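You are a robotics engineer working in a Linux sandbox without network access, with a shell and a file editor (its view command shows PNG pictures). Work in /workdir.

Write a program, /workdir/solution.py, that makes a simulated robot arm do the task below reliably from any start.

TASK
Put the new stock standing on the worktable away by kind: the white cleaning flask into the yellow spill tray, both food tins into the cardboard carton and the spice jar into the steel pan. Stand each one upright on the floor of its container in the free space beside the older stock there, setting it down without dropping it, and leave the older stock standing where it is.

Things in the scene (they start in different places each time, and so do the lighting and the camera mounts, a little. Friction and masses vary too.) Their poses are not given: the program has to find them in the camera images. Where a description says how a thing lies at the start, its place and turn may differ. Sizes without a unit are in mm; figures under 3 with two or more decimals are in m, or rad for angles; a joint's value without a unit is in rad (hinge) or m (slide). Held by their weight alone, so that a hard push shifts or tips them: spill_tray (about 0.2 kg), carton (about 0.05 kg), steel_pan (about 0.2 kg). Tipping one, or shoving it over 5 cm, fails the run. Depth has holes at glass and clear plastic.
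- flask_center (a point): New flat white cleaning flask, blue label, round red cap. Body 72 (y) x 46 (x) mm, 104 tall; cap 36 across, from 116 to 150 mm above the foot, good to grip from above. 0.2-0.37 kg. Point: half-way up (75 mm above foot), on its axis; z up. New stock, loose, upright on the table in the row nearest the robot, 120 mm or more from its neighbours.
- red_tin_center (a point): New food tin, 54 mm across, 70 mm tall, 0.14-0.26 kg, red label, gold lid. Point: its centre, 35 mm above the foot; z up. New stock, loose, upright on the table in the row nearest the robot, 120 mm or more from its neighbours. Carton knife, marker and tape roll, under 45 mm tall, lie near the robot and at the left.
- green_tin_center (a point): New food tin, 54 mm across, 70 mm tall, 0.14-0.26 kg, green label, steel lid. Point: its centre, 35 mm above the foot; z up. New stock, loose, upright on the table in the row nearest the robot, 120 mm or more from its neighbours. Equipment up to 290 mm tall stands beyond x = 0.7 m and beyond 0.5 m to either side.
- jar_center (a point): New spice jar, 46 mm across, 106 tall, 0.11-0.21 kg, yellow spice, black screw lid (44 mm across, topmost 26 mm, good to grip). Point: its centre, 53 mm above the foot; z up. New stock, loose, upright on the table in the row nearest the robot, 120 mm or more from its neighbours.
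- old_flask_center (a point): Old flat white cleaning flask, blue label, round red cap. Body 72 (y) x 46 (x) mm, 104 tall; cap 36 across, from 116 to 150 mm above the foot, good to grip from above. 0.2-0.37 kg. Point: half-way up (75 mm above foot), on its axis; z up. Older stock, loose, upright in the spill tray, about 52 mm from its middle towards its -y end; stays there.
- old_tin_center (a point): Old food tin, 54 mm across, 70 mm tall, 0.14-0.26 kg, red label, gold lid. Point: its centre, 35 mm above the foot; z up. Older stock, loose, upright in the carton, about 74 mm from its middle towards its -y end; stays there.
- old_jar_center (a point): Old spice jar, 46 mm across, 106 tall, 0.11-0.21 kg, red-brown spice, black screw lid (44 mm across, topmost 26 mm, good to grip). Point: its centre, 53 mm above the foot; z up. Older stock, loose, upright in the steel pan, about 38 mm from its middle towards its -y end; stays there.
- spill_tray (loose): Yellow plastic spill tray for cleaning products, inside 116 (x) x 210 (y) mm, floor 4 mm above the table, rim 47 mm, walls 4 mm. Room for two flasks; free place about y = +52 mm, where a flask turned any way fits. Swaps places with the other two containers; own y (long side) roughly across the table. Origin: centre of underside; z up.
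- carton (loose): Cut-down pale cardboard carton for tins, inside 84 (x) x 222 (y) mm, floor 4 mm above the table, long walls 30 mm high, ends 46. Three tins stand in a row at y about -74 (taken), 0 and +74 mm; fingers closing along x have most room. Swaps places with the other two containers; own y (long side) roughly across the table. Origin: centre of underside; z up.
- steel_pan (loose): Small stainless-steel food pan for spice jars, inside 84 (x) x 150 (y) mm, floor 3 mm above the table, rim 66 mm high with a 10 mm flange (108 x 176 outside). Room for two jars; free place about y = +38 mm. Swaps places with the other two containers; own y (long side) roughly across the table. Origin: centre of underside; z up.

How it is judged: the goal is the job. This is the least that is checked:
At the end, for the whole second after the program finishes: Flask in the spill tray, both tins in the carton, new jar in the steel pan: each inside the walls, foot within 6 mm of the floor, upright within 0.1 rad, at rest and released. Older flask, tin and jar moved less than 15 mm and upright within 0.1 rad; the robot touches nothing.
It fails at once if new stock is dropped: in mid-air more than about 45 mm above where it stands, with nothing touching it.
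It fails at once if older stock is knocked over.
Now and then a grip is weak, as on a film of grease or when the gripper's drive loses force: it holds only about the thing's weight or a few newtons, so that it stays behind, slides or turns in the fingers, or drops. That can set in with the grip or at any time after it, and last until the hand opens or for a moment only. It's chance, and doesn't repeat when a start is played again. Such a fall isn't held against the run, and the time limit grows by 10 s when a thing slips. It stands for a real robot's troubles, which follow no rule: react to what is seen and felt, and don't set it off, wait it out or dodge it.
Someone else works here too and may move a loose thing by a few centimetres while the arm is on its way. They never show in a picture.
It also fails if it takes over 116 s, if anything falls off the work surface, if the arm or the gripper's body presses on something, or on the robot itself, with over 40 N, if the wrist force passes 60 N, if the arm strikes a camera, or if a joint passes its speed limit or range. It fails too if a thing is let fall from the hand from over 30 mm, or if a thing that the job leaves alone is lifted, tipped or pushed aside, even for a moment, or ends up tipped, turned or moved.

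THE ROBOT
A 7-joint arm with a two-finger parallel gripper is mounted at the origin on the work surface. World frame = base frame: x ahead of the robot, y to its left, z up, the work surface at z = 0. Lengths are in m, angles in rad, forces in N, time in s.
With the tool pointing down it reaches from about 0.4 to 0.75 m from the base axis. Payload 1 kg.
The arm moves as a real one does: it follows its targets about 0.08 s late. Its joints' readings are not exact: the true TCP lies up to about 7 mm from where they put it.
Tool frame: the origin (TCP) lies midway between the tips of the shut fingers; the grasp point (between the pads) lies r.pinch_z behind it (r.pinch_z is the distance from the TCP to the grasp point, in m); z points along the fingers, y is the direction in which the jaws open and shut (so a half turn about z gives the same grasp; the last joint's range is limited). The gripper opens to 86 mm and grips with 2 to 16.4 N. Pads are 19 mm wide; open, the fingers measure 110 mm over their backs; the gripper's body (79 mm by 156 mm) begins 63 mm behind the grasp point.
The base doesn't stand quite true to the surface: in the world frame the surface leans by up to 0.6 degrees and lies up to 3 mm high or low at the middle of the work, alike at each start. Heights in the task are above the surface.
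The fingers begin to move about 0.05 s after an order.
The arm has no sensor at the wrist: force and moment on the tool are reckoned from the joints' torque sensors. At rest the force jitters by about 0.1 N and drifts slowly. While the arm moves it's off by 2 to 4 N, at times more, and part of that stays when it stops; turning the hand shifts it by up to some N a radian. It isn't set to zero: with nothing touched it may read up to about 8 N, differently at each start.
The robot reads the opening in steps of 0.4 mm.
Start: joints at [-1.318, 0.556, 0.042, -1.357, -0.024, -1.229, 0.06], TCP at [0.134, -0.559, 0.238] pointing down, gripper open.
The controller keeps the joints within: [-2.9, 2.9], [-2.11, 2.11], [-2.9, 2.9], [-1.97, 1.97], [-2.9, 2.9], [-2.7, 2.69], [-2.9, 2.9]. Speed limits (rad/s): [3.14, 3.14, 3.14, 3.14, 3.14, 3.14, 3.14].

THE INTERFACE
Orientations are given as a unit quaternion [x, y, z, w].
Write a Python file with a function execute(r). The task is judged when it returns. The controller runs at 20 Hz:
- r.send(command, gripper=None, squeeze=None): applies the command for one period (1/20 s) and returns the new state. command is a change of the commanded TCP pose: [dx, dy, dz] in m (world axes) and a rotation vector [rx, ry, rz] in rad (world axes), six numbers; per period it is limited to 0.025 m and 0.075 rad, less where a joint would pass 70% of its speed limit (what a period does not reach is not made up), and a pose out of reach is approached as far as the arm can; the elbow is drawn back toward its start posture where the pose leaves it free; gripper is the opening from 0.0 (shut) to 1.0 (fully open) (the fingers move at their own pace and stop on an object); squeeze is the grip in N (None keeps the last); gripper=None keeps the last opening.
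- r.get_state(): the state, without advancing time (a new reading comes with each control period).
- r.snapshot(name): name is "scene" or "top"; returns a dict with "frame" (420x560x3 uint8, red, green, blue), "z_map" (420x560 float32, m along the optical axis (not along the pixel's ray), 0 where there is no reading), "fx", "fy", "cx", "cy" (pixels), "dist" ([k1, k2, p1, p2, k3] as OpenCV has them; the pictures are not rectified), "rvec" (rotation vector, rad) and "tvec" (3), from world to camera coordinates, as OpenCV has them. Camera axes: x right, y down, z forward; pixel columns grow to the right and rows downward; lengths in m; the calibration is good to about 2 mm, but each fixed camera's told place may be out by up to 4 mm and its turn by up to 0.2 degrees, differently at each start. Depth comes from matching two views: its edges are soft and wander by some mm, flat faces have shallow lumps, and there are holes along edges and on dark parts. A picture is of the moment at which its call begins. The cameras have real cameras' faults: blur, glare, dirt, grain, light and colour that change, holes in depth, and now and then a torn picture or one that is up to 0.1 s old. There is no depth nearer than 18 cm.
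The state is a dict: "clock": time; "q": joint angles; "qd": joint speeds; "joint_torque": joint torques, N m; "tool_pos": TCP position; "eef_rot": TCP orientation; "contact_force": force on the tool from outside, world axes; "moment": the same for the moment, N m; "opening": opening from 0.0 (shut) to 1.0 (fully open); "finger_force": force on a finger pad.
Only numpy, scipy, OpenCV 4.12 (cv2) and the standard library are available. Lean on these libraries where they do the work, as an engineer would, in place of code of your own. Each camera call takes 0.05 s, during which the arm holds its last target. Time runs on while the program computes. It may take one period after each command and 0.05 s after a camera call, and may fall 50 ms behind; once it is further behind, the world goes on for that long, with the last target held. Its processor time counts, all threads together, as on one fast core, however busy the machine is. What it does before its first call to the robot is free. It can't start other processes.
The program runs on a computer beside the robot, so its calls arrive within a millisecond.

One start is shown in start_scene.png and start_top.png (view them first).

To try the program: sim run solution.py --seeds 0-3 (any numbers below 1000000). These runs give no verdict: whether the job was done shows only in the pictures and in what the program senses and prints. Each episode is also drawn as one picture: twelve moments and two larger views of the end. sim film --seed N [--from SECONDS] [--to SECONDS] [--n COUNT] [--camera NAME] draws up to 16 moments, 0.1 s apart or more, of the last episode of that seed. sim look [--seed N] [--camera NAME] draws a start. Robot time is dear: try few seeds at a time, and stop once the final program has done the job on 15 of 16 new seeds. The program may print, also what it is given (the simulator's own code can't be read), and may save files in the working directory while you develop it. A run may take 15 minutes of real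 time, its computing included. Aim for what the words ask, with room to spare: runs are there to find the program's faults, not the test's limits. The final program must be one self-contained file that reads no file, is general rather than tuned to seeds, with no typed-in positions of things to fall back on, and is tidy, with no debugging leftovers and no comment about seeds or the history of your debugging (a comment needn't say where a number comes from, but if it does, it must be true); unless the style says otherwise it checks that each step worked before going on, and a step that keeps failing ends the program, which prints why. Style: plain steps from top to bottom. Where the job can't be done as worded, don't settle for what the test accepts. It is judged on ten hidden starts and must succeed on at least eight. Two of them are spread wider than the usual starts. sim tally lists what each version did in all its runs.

View /workdir/start_scene.png

View /workdir/start_top.png

```bash
cd /workdir; ls -la; sim --help; sim run --help; sim look --help; sim film --help; nproc; python3 -V; python3 -c "import matplotlib; print(matplotlib.__version__)"
```

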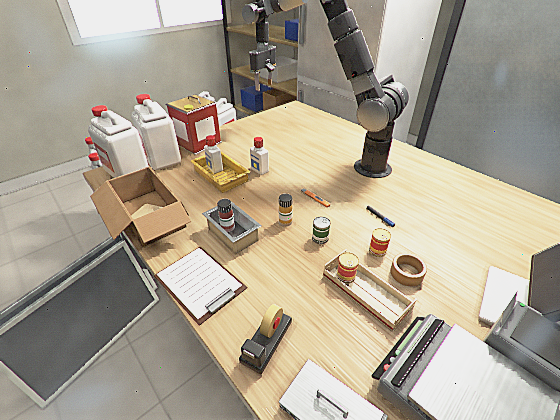

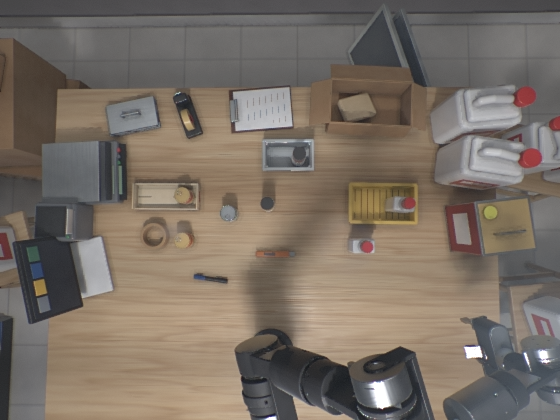

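```text
total 740
drwxr-xr-x  3 agent agent   4096 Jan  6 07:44 .
drwxr-xr-x 23 root  root    4096 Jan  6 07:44 ..
drwxr-xr-x  2 agent agent   4096 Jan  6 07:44 pics
-rw-r--r--  1 agent agent 460432 Jan  1  1970 start_scene.png
-rw-r--r--  1 agent agent 280879 Jan  1  1970 start_top.png
usage: sim [-h] {run,look,film,tally} ...

positional arguments:
  {run,look,film,tally}

options:
  -h, --help            show this help message and exit
usage: sim run [-h] [--seeds SEEDS] [--film] program

positional arguments:
  program

options:
  -h, --help     show this help message and exit
  --seeds SEEDS
  --film
usage: sim look [-h] [--seed SEED] [--camera CAMERA]

options:
  -h, --help       show this help message and exit
  --seed SEED
  --camera CAMERA
usage: sim film [-h] [--seed SEED] [--from START] [--to STOP] [--n N]
                [--camera CAMERA]

options:
  -h, --help       show this help message and exit
  --seed SEED
  --from START
  --to STOP
  --n N
  --camera CAMERA
4
Python 3.13.15
Traceback (most recent call last):
  File "<string>", line 1, in <module>
    import matplotlib; print(matplotlib.__version__)
    ^^^^^^^^^^^^^^^^^
ModuleNotFoundError: No module named 'matplotlib'
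```

```bash
cd /workdir; mkdir -p data; cat > grab.py <<'E'
import numpy as np, pickle, os, time
def execute(r):
    s=r.get_state(); print(s, r.pinch_z, [a for a in dir(r) if not a.startswith('_')])
    out={'top':[],'scene':[],'state':s}
    for i in range(5):
        for n in ('top','scene'):
            out[n].append(r.snapshot(n))
    k=len(os.listdir('/workdir/data'))
    pickle.dump(out,open(f'/workdir/data/s{k}.pkl','wb'))
    for n in ('top','scene'):
        print(n,{a:b for a,b in out[n][0].items() if a not in('frame','z_map')})
E
time sim run grab.py --seeds 0-1; ls data pics
```

```text
seed 0: ran (1.8 s)
  peaks (forces smoothed over 0.04 s; joint_speed as a share of its limit): {'wrist_N': 1.51, 'joint_speed': 0.01}
  printed:
    {'clock': 0.0, 'q': array([-1.31823927,  0.56689701,  0.04397564, -1.36635866, -0.02117645,
           -1.2295264 ,  0.06033421]), 'qd': array([-3.91744858e-03,  1.29696177e-02,  9.63369756e-04, -9.88103518e-03,
            2.83845314e-03, -6.98886055e-05,  7.72626409e-05]), 'joint_torque': array([ -1.25584039, -30.776476  ,  -2.62374336,   9.83420204,
            -1.10074219,   0.13564511,   0.07017061]), 'tool_pos': array([ 0.13478879, -0.55426374,  0.22883708]), 'eef_rot': array([ 0.78565909, -0.6185706 , -0.007397  , -0.00744926]), 'contact_force': array([ 1.32515863,  1.04965681, -1.66266129]), 'moment': array([ 0.17691193, -0.14845609,  0.04619246]), 'finger_force': 0.0, 'opening': 1.0016366612111294} 0.0115 ['Unreachable', 'get_state', 'pinch_z', 'send', 'snapshot']
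    top {'fx': 342.39625, 'fy': 341.89750000000004, 'cx': 277.02375, 'cy': 207.42624999999998, 'dist': array([-0.05383,  0.0624 ,  0.00013,  0.00065, -0.02057]), 'rvec': array([ 2.17837708, -2.19148771,  0.07482152]), 'tvec': array([-0.03332789,  0.50758969,  1.18233059])}
    scene {'fx': 320.88875, 'fy': 320.94125, 'cx': 280.62, 'cy': 202.71, 'dist': array([-3.283e-02,  3.659e-02, -2.300e-04,  3.000e-05, -1.260e-02]), 'rvec': array([ 0.90535118,  2.4150317 , -1.16394983]), 'tvec': array([ 0.38185943, -0.13603731,  1.35902412])}
seed 1: ran (1.8 s)
  peaks (forces smoothed over 0.04 s; joint_speed as a share of its limit): {'wrist_N': 1.51, 'joint_speed': 0.01}
  printed:
    {'clock': 0.0, 'q': array([-1.31821808,  0.56691643,  0.04394609, -1.36637975, -0.02117047,
           -1.22947034,  0.06029232]), 'qd': array([-0.00382987,  0.01319205,  0.00210606, -0.0093629 ,  0.00291363,
           -0.00052451,  0.00024885]), 'joint_torque': array([ 1.14160190e-01, -3.02083192e+01, -1.63779796e+00,  8.61543638e+00,
           -4.97482375e-01, -3.61886725e-01,  2.57950054e-03]), 'tool_pos': array([ 0.13478932, -0.55426834,  0.2288202 ]), 'eef_rot': array([ 0.78567036, -0.61855642, -0.00739335, -0.00744141]), 'contact_force': array([-0.25735471, -2.06822152, -0.45754335]), 'moment': array([-0.01075446, -0.0076661 , -0.00841707]), 'finger_force': 0.0, 'opening': 1.0016366612111294} 0.0115 ['Unreachable', 'get_state', 'pinch_z', 'send', 'snapshot']
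    top {'fx': 342.39625, 'fy': 341.89750000000004, 'cx': 277.02375, 'cy': 207.42624999999998, 'dist': array([-0.05383,  0.0624 ,  0.00013,  0.00065, -0.02057]), 'rvec': array([ 2.15622861, -2.20069219,  0.08232901]), 'tvec': array([-0.0137478 ,  0.50602288,  1.20107155])}
    scene {'fx': 320.88875, 'fy': 320.94125, 'cx': 280.62, 'cy': 202.71, 'dist': array([-3.283e-02,  3.659e-02, -2.300e-04,  3.000e-05, -1.260e-02]), 'rvec': array([ 0.93225417,  2.38617723, -1.16727769]), 'tvec': array([ 0.36748038, -0.14680686,  1.33437268])}
2 run
data:
s0.pkl
s1.pkl

pics:

real	0m11.184s
user	0m0.040s
sys	0m0.012s
```

```bash
cd /workdir; sed -i '/print/d; /^    for n in (.top.,.scene.):$/d' grab.py; cat grab.py; sim run grab.py --seeds 2-11 | tail -3; cat > v.py <<'E'
import pickle,numpy as np,cv2
for cam in ('top','scene'):
    ims=[]
    for k in range(12):
        d=pickle.load(open(f'data/s{k}.pkl','rb'))
        f=d[cam][0]['frame'][:,:,::-1]
        ims.append(f[90:300,90:470] if cam=='top' else f[120:350,120:500])
    im=np.vstack([np.hstack(ims[i*3:i*3+3]) for i in range(4)])
    cv2.imwrite(f'pics/all_{cam}.png',cv2.resize(im,None,fx=1.6,fy=1.6,interpolation=cv2.INTER_CUBIC))
E
python3 v.py
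```

View /workdir/pics/all_top.png

View /workdir/pics/all_scene.png

```text
import numpy as np, pickle, os, time
def execute(r):
    out={'top':[],'scene':[],'state':s}
    for i in range(5):
        for n in ('top','scene'):
            out[n].append(r.snapshot(n))
    k=len(os.listdir('/workdir/data'))
    pickle.dump(out,open(f'/workdir/data/s{k}.pkl','wb'))
                                         ^
    NameError: name 's' is not defined. Did you mean: 'os'?
10 run
Traceback (most recent call last):
  File "/workdir/v.py", line 5, in <module>
    d=pickle.load(open(f'data/s{k}.pkl','rb'))
                  ~~~~^^^^^^^^^^^^^^^^^^^^^^^
FileNotFoundError: [Errno 2] No such file or directory: 'data/s2.pkl'
```

```text
The path /workdir/pics/all_top.png does not exist. Please provide a valid path.
```

```text
The path /workdir/pics/all_scene.png does not exist. Please provide a valid path.
```

```bash
cd /workdir; sed -i "s/'state':s}/'state':r.get_state()}/" grab.py; sim run grab.py --seeds 2-11 | tail -3; python3 v.py
```

View /workdir/pics/all_top.png

View /workdir/pics/all_scene.png

```text
seed 11: ran (1.8 s)
  peaks (forces smoothed over 0.04 s; joint_speed as a share of its limit): {'wrist_N': 1.51, 'joint_speed': 0.01}
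10 run
```

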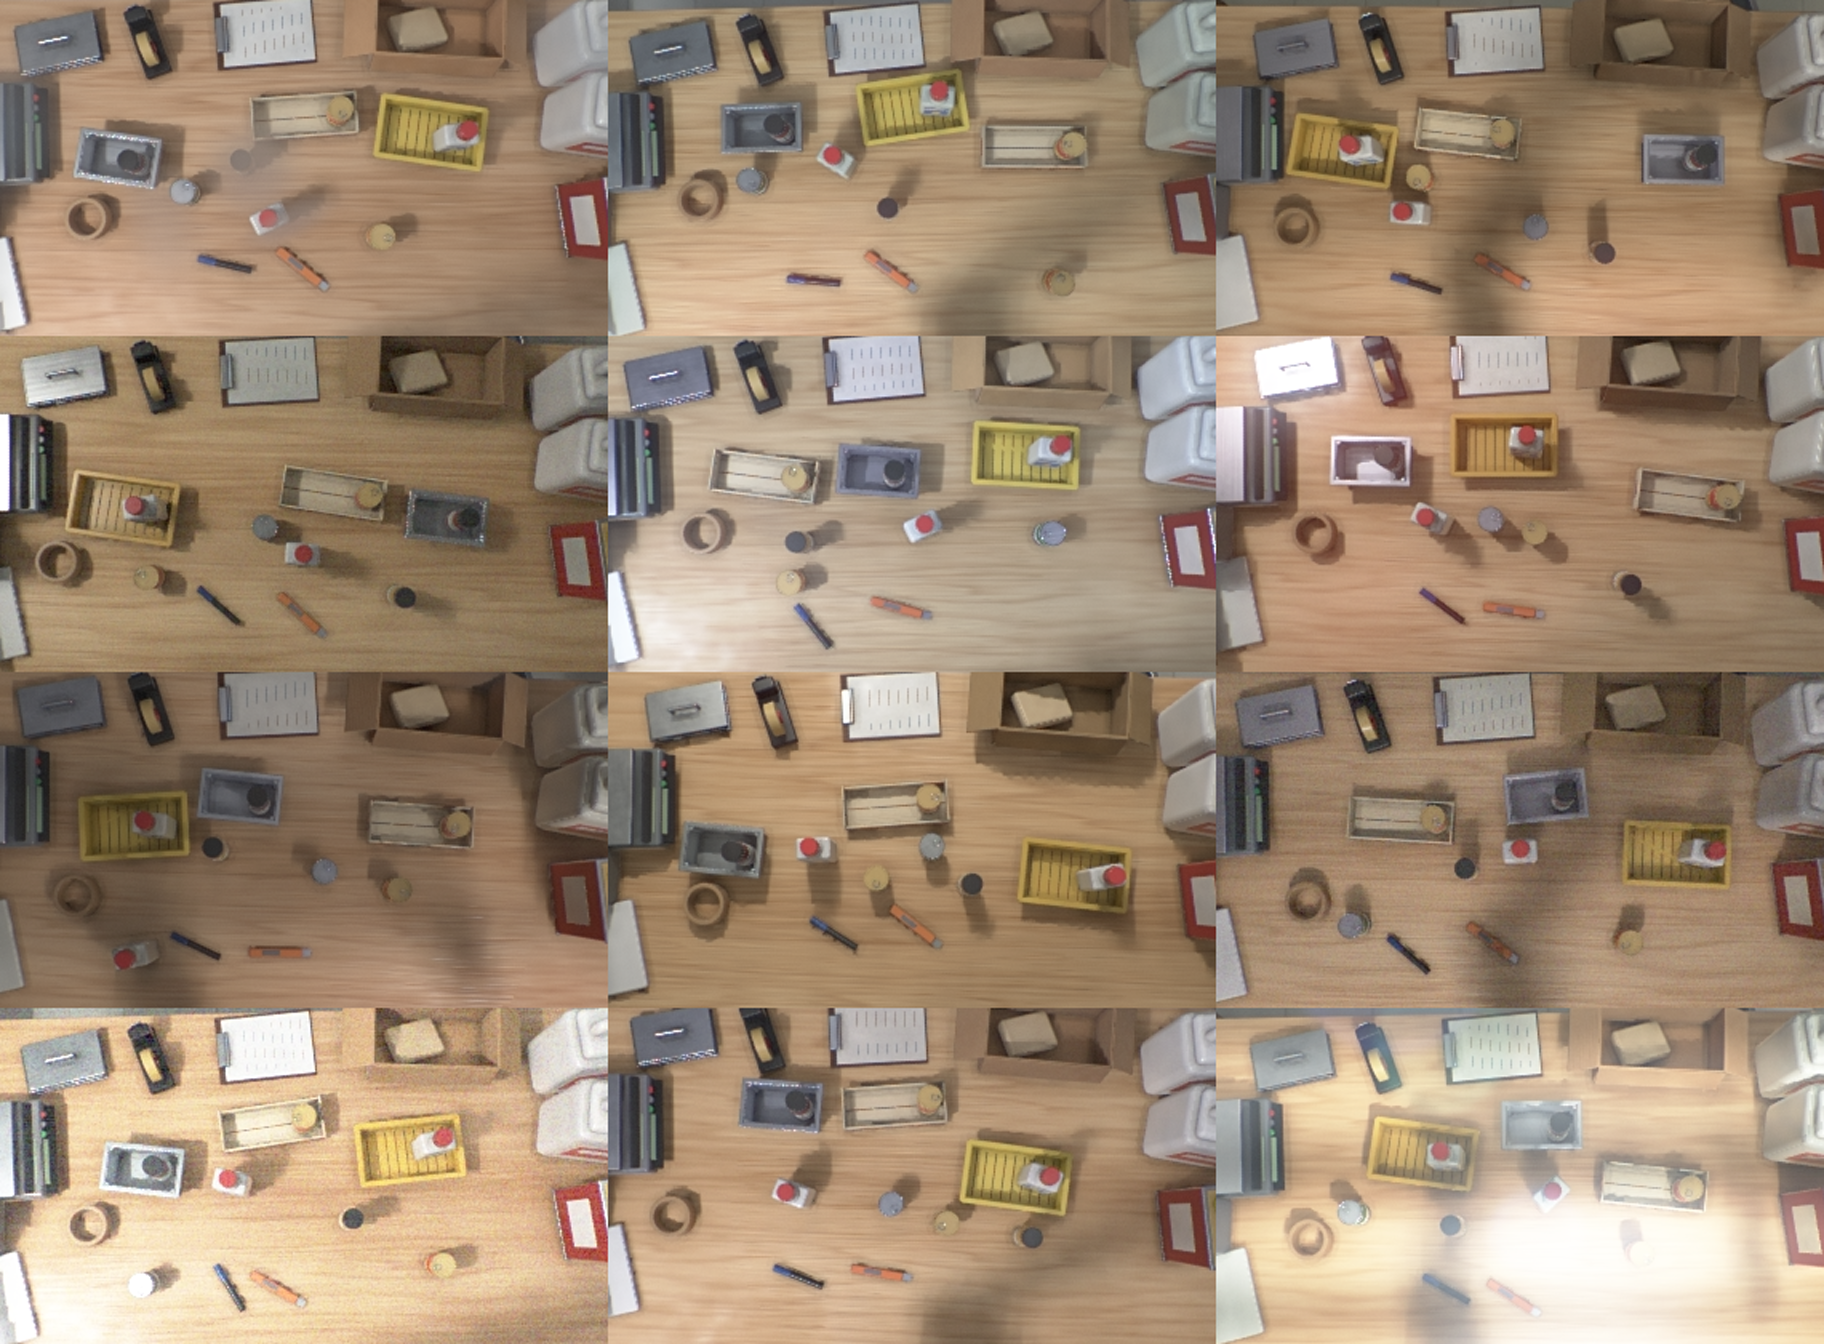

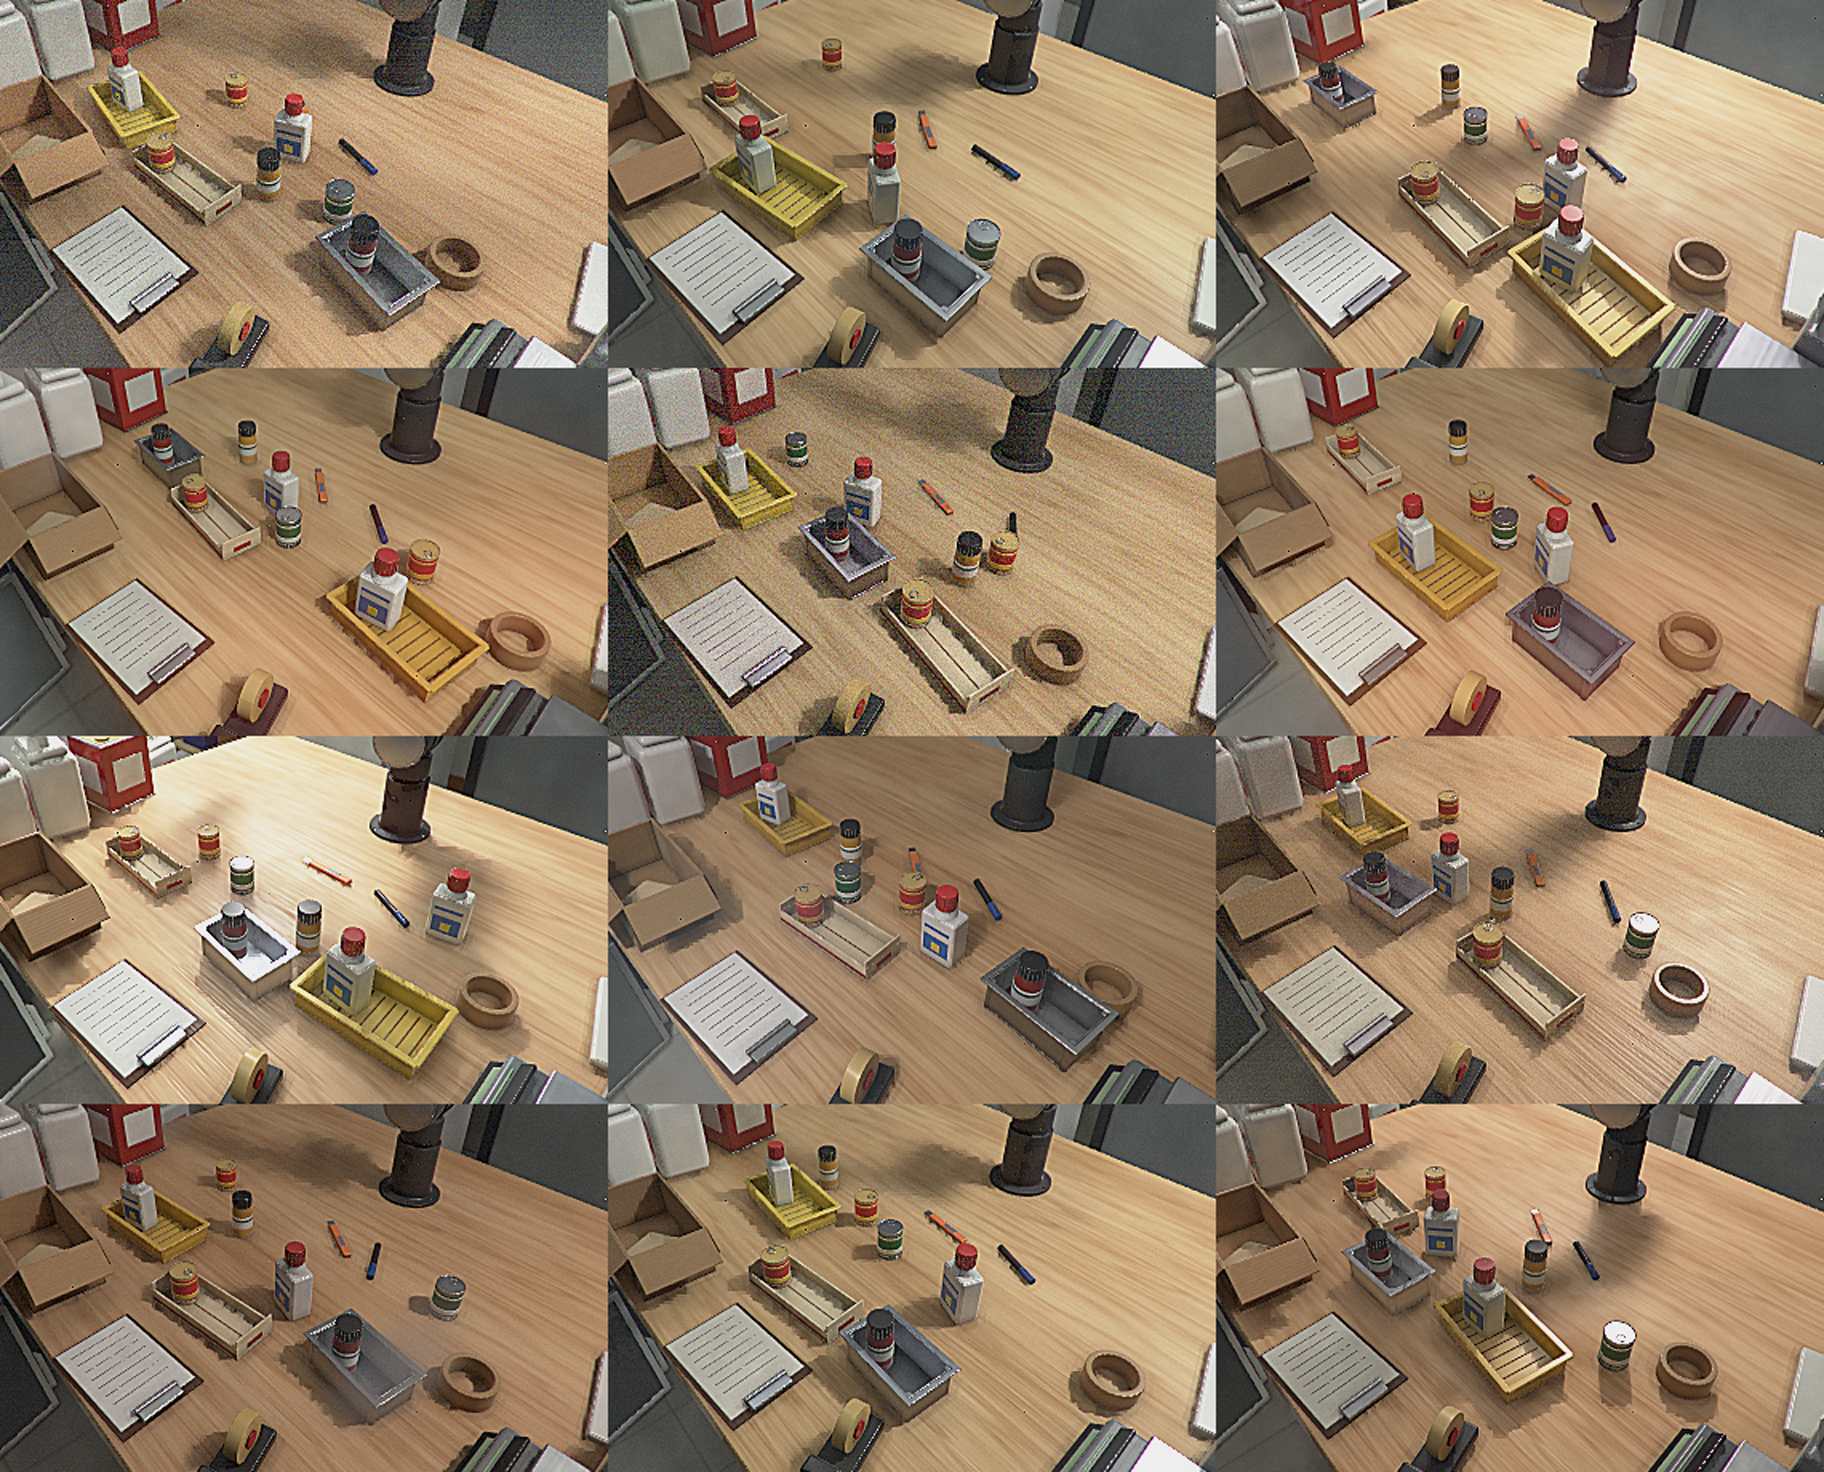

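```bash
cd /workdir; cat > lib.py <<'E'
import pickle,numpy as np,cv2
def load(k): return pickle.load(open(f'data/s{k}.pkl','rb'))
def rays(s):
    K=np.array([[s['fx'],0,s['cx']],[0,s['fy'],s['cy']],[0,0,1]])
    u,v=np.meshgrid(np.arange(560.),np.arange(420.))
    p=cv2.undistortPoints(np.stack([u,v],-1).reshape(-1,1,2),K,s['dist']).reshape(420,560,2)
    R=cv2.Rodrigues(s['rvec'])[0]
    return np.dstack([p,np.ones((420,560))])@R, -R.T@s['tvec']
def cloud(s,z=None):
    d,o=rays(s); z=s['z_map'] if z is None else z
    P=o+d*z[...,None]; P[z<=0]=np.nan
    return P
def col(h,lo=-.01,hi=.16):
    im=cv2.applyColorMap(np.clip((np.nan_to_num(h)-lo)/(hi-lo)*255,0,255).astype(np.uint8),cv2.COLORMAP_TURBO); im[np.isnan(h)]=0; return im
E
cat > v.py <<'E'
from lib import *
for cam in ('top','scene'):
    ims=[]
    for k in (0,3,5,6,9,11):
        d=load(k); P=cloud(d[cam][0]); f=col(P[...,2]); print(cam,rays(d[cam][0])[1])
        ims.append(f[110:290,110:450] if cam=='top' else f[120:340,140:480])
    im=np.vstack([np.hstack(ims[i*2:i*2+2]) for i in range(3)])
    cv2.imwrite(f'pics/d_{cam}.png',cv2.resize(im,None,fx=2.7,fy=2.7,interpolation=cv2.INTER_NEAREST))
d=load(0)
Z=np.array([s['z_map'] for s in d['top']]); print(Z[:,300,100:110], np.median(Z[:,280:330,100:200].std(0)), (Z>0).mean((1,2)),(Z>0).any(0).mean())
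E
python3 v.py
```

View /workdir/pics/d_top.png

View /workdir/pics/d_scene.png

```text
top [ 0.42332641 -0.03807799  1.21491089]
top [ 0.41781464 -0.01045468  1.24071431]
top [ 0.43106901 -0.02738295  1.24205688]
top [ 0.43915039 -0.01825925  1.2319346 ]
top [ 0.41619627 -0.02952798  1.24125727]
top [ 0.41511253 -0.03584303  1.24725447]
scene [1.04755496 0.6099487  0.73611176]
scene [1.06757764 0.61454429 0.72400333]
scene [1.06614411 0.59864737 0.72505939]
scene [1.07993961 0.60812534 0.6982773 ]
scene [1.05648277 0.61599901 0.70985574]
scene [1.04273705 0.62588735 0.72270608]
[[1.1920159 1.1926154 1.1904839 1.1957085 1.1890368 1.1943936 1.194784
  1.197125  1.1956437 1.1905599]
 [1.1871581 1.1980796 1.1915846 1.1931372 1.1923912 1.1942252 1.1938232
  1.1959226 1.193847  1.1957711]
 [1.1987464 1.1935275 1.1897199 1.1927208 1.1853924 1.1924176 1.191812
  1.1952703 1.1914105 1.192476 ]
 [1.1935906 1.1969144 1.1907548 1.1850299 1.188631  1.1913115 1.1946708
  1.1946603 1.1958283 1.1927794]
 [1.1951166 1.1904548 1.1944789 1.1957883 1.2006191 1.1975399 1.1948107
  1.1952944 1.1966377 1.1951904]] 0.0027757608 [0.95135204 0.95002551 0.94905612 0.95193027 0.9482483 ] 0.9756079931972789
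```

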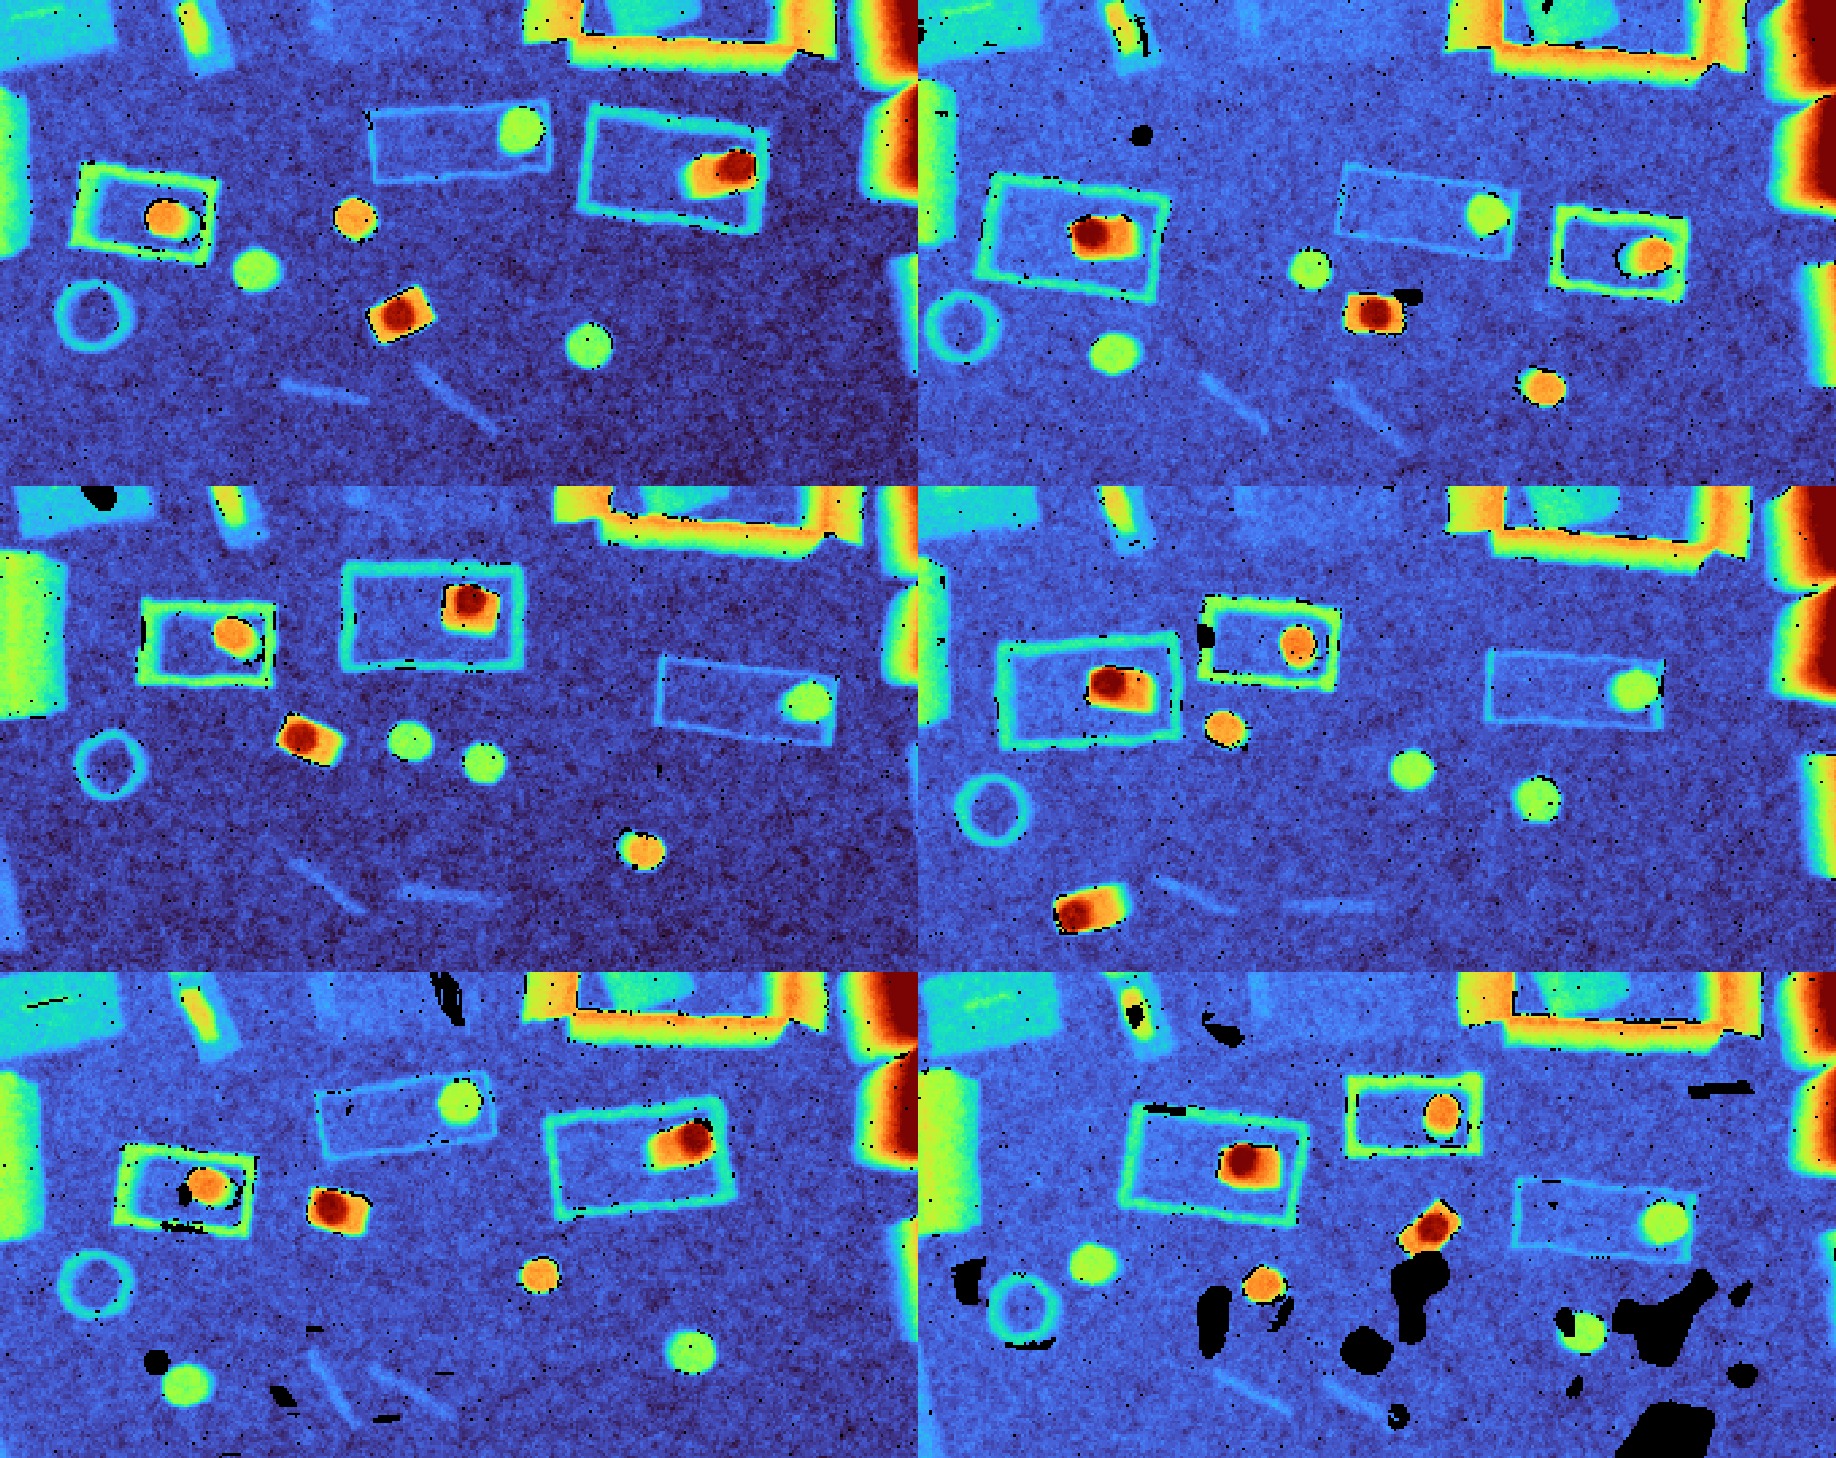

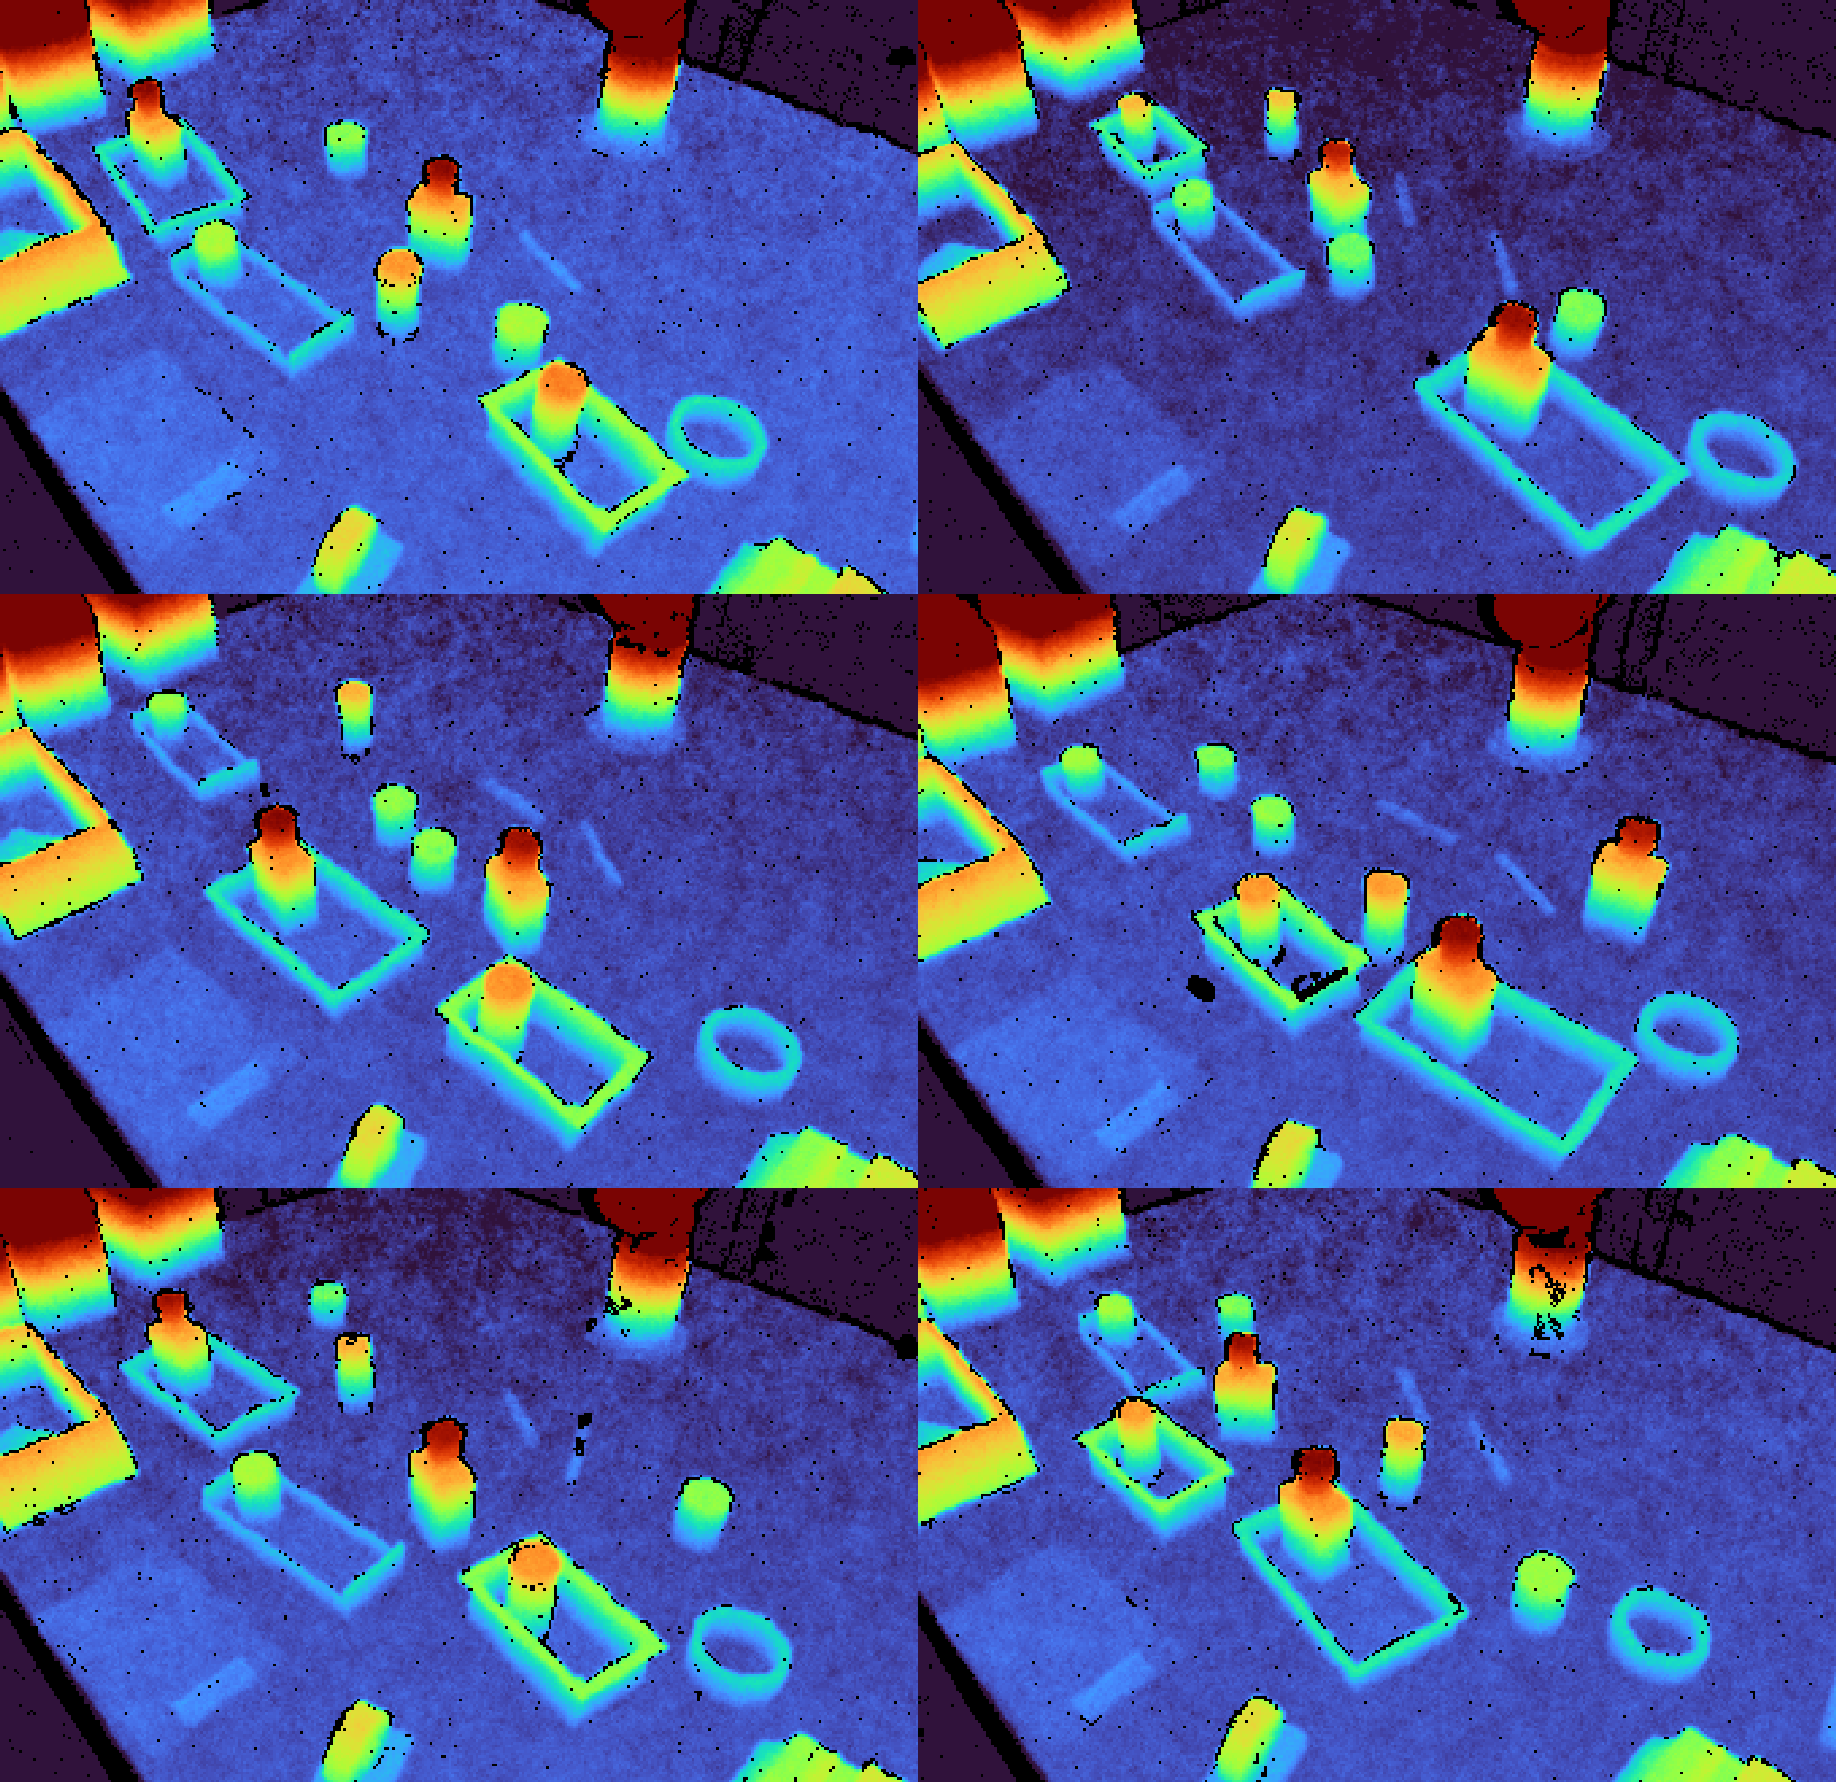

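```bash
cd /workdir; mkdir -p d2; cat > mv.py <<'E'
import numpy as np, pickle, os
from scipy.spatial.transform import Rotation as Ro
def down(yaw): return Ro.from_euler('z',yaw)*Ro.from_euler('x',np.pi)
def execute(r):
    log=[];shots=[]
    for i in range(10): s=r.send(np.zeros(6)); log.append((np.zeros(3),s))
    cmd=s['tool_pos'].copy(); R=Ro.from_quat(s['eef_rot'])
    def go(p,yaw,T,g=None):
        nonlocal cmd,R
        p=np.array(p); n=int(T*20); u=np.linspace(0,1,n+1); u=u**3*(10-15*u+6*u*u)
        d=p-cmd; w=(down(yaw)*R.inv()).as_rotvec()
        for du in np.diff(u):
            cmd=cmd+d*du; s=r.send(np.r_[d*du,w*du],gripper=g); log.append((cmd.copy(),s))
        R=down(yaw)
        for i in range(12): s=r.send(np.zeros(6)); log.append((cmd.copy(),s))
        print(p,yaw,np.round((s['tool_pos']-p)*1000,1),np.round((Ro.from_quat(s['eef_rot'])*R.inv()).as_rotvec(),4),np.round(s['q'],2),np.round(s['contact_force'],1))
        shots.append({'state':s,'top':[r.snapshot('top') for _ in range(3)],'scene':[r.snapshot('scene') for _ in range(3)]})
    go([.3,-.45,.28],-1.57,1.2)
    go([.45,-.25,.2],-1.57,1.5)
    go([.45,0,.2],-1.57,1.5)
    go([.45,0,.2],0,2.2)
    go([.45,0,.2],1.57,2.2,.5)
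    go([.55,.28,.2],1.57,1.5,1)
    go([.65,0,.2],.5,1.7)
    go([.33,0,.2],0,1.7)
    pickle.dump((log,shots),open(f'/workdir/d2/m{len(os.listdir("/workdir/d2"))}.pkl','wb'))
E
sim run mv.py --seeds 0-1; ls pics
```

```text
seed 0: stopped at 21.20 s: the program stopped with an error, or used up its computing time (21.2 s)
  peaks (forces smoothed over 0.04 s; joint_speed as a share of its limit): {'wrist_N': 1.78, 'joint_speed': 0.56}
  printed:
    Traceback (most recent call last):
      File "/workdir/mv.py", line 26, in execute
        pickle.dump((log,shots),open(f'/workdir/d2/m{len(os.listdir("/workdir/d2"))}.pkl','wb'))
        ~~~~~~~~~~~^^^^^^^^^^^^^^^^^^^^^^^^^^^^^^^^^^^^^^^^^^^^^^^^^^^^^^^^^^^^^^^^^^^^^^^^^^^^^
    OSError: [Errno 27] File too large
    [ 0.3  -0.45  0.28] -1.57 [-0.3 -4.1  8.4] [-0.018   0.0021 -0.0007] [-0.95  0.45  0.02 -1.38 -0.02 -1.29  0.64] [ 2.2  2.  -3. ]
    [ 0.45 -0.25  0.2 ] -1.57 [-1.1 -3.5  7.7] [-0.0173  0.0042 -0.0003] [-0.47  0.47  0.02 -1.61 -0.03 -1.06  1.13] [ 2.   0.9 -1.3]
    [0.45 0.   0.2 ] -1.57 [-1.5 -4.3  9.2] [-0.0186  0.0009 -0.0007] [ 0.07  0.35 -0.01 -1.8  -0.02 -1.    1.64] [ 1.   1.7 -1.7]
    [0.45 0.   0.2 ] 0 [-0.4 -4.2 10.6] [-0.0022 -0.0225 -0.0007] [-0.03  0.31  0.09 -1.84 -0.04 -0.97  0.08] [-7.4 -3.4 -1.2]
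    [0.45 0.   0.2 ] 1.57 [-0.2 -4.2  9.1] [ 0.0181 -0.0032 -0.0007] [-0.07  0.32  0.14 -1.83 -0.03 -0.99 -1.5 ] [ -3.1 -13.5  -1.6]
    [0.55 0.28 0.2 ] 1.57 [-0.3 -4.2  8.5] [ 0.0179 -0.0018 -0.0008] [ 0.39  0.63  0.18 -1.3  -0.1  -1.21 -0.99] [ -3.3 -12.9  -1.9]
    [0.65 0.   0.2 ] 0.5 [-0.1 -4.2  7.9] [ 0.007  -0.0152 -0.001 ] [ 0.03  0.75 -0.   -1.11  0.01 -1.27 -0.48] [-7.  -6.6 -1.8]
    [0.33 0.   0.2 ] 0 [-0.3 -4.2  8.5] [-0.0018 -0.0183 -0.0008] [ 0.7   0.35 -0.76 -1.97  0.3  -0.92 -0.21] [-6.5 -3.3 -1.9]
seed 1: stopped at 21.20 s: the program stopped with an error, or used up its computing time (21.2 s)
  peaks (forces smoothed over 0.04 s; joint_speed as a share of its limit): {'wrist_N': 1.77, 'joint_speed': 0.56}
  printed:
    Traceback (most recent call last):
      File "/workdir/mv.py", line 26, in execute
        pickle.dump((log,shots),open(f'/workdir/d2/m{len(os.listdir("/workdir/d2"))}.pkl','wb'))
        ~~~~~~~~~~~^^^^^^^^^^^^^^^^^^^^^^^^^^^^^^^^^^^^^^^^^^^^^^^^^^^^^^^^^^^^^^^^^^^^^^^^^^^^^
    OSError: [Errno 27] File too large
    [ 0.3  -0.45  0.28] -1.57 [-0.3 -4.1  8.4] [-0.0179  0.0022 -0.0007] [-0.95  0.45  0.02 -1.38 -0.02 -1.29  0.64] [-1.2 -1.9  0.2]
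    [ 0.45 -0.25  0.2 ] -1.57 [-1.2 -3.5  7.7] [-0.0173  0.0043 -0.0003] [-0.47  0.47  0.02 -1.61 -0.03 -1.06  1.13] [-2.1 -2.2 -0.2]
    [0.45 0.   0.2 ] -1.57 [-1.5 -4.3  9.2] [-0.0186  0.001  -0.0006] [ 0.07  0.35 -0.01 -1.8  -0.02 -1.    1.64] [ 0.  -1.9  0.6]
    [0.45 0.   0.2 ] 0 [-0.4 -4.2 10.6] [-0.0022 -0.0224 -0.0006] [-0.03  0.31  0.09 -1.84 -0.04 -0.97  0.08] [2.1 3.8 1.2]
    [0.45 0.   0.2 ] 1.57 [-0.2 -4.1  9.1] [ 0.0181 -0.0033 -0.0007] [-0.07  0.32  0.14 -1.83 -0.03 -0.99 -1.5 ] [-5.2  7.   1.4]
    [0.55 0.28 0.2 ] 1.57 [-0.3 -4.2  8.5] [ 0.0179 -0.0018 -0.0008] [ 0.39  0.63  0.18 -1.3  -0.1  -1.21 -0.99] [-5.2  5.7 -0.2]
    [0.65 0.   0.2 ] 0.5 [-0.1 -4.2  7.9] [ 0.0069 -0.0152 -0.001 ] [ 0.03  0.75 -0.   -1.11  0.01 -1.27 -0.48] [0.2 5.6 1.2]
    [0.33 0.   0.2 ] 0 [-0.3 -4.2  8.5] [-0.0018 -0.0183 -0.0008] [ 0.7   0.35 -0.76 -1.97  0.3  -0.92 -0.21] [1.8 2.6 0.5]
seed 0 drawn, picture: /workdir/pics/film_24_0.png
seed 1 drawn, picture: /workdir/pics/film_24_1.png
2 run
all_scene.png
all_top.png
d_scene.png
d_top.png
film_24_0.png
film_24_1.png
```

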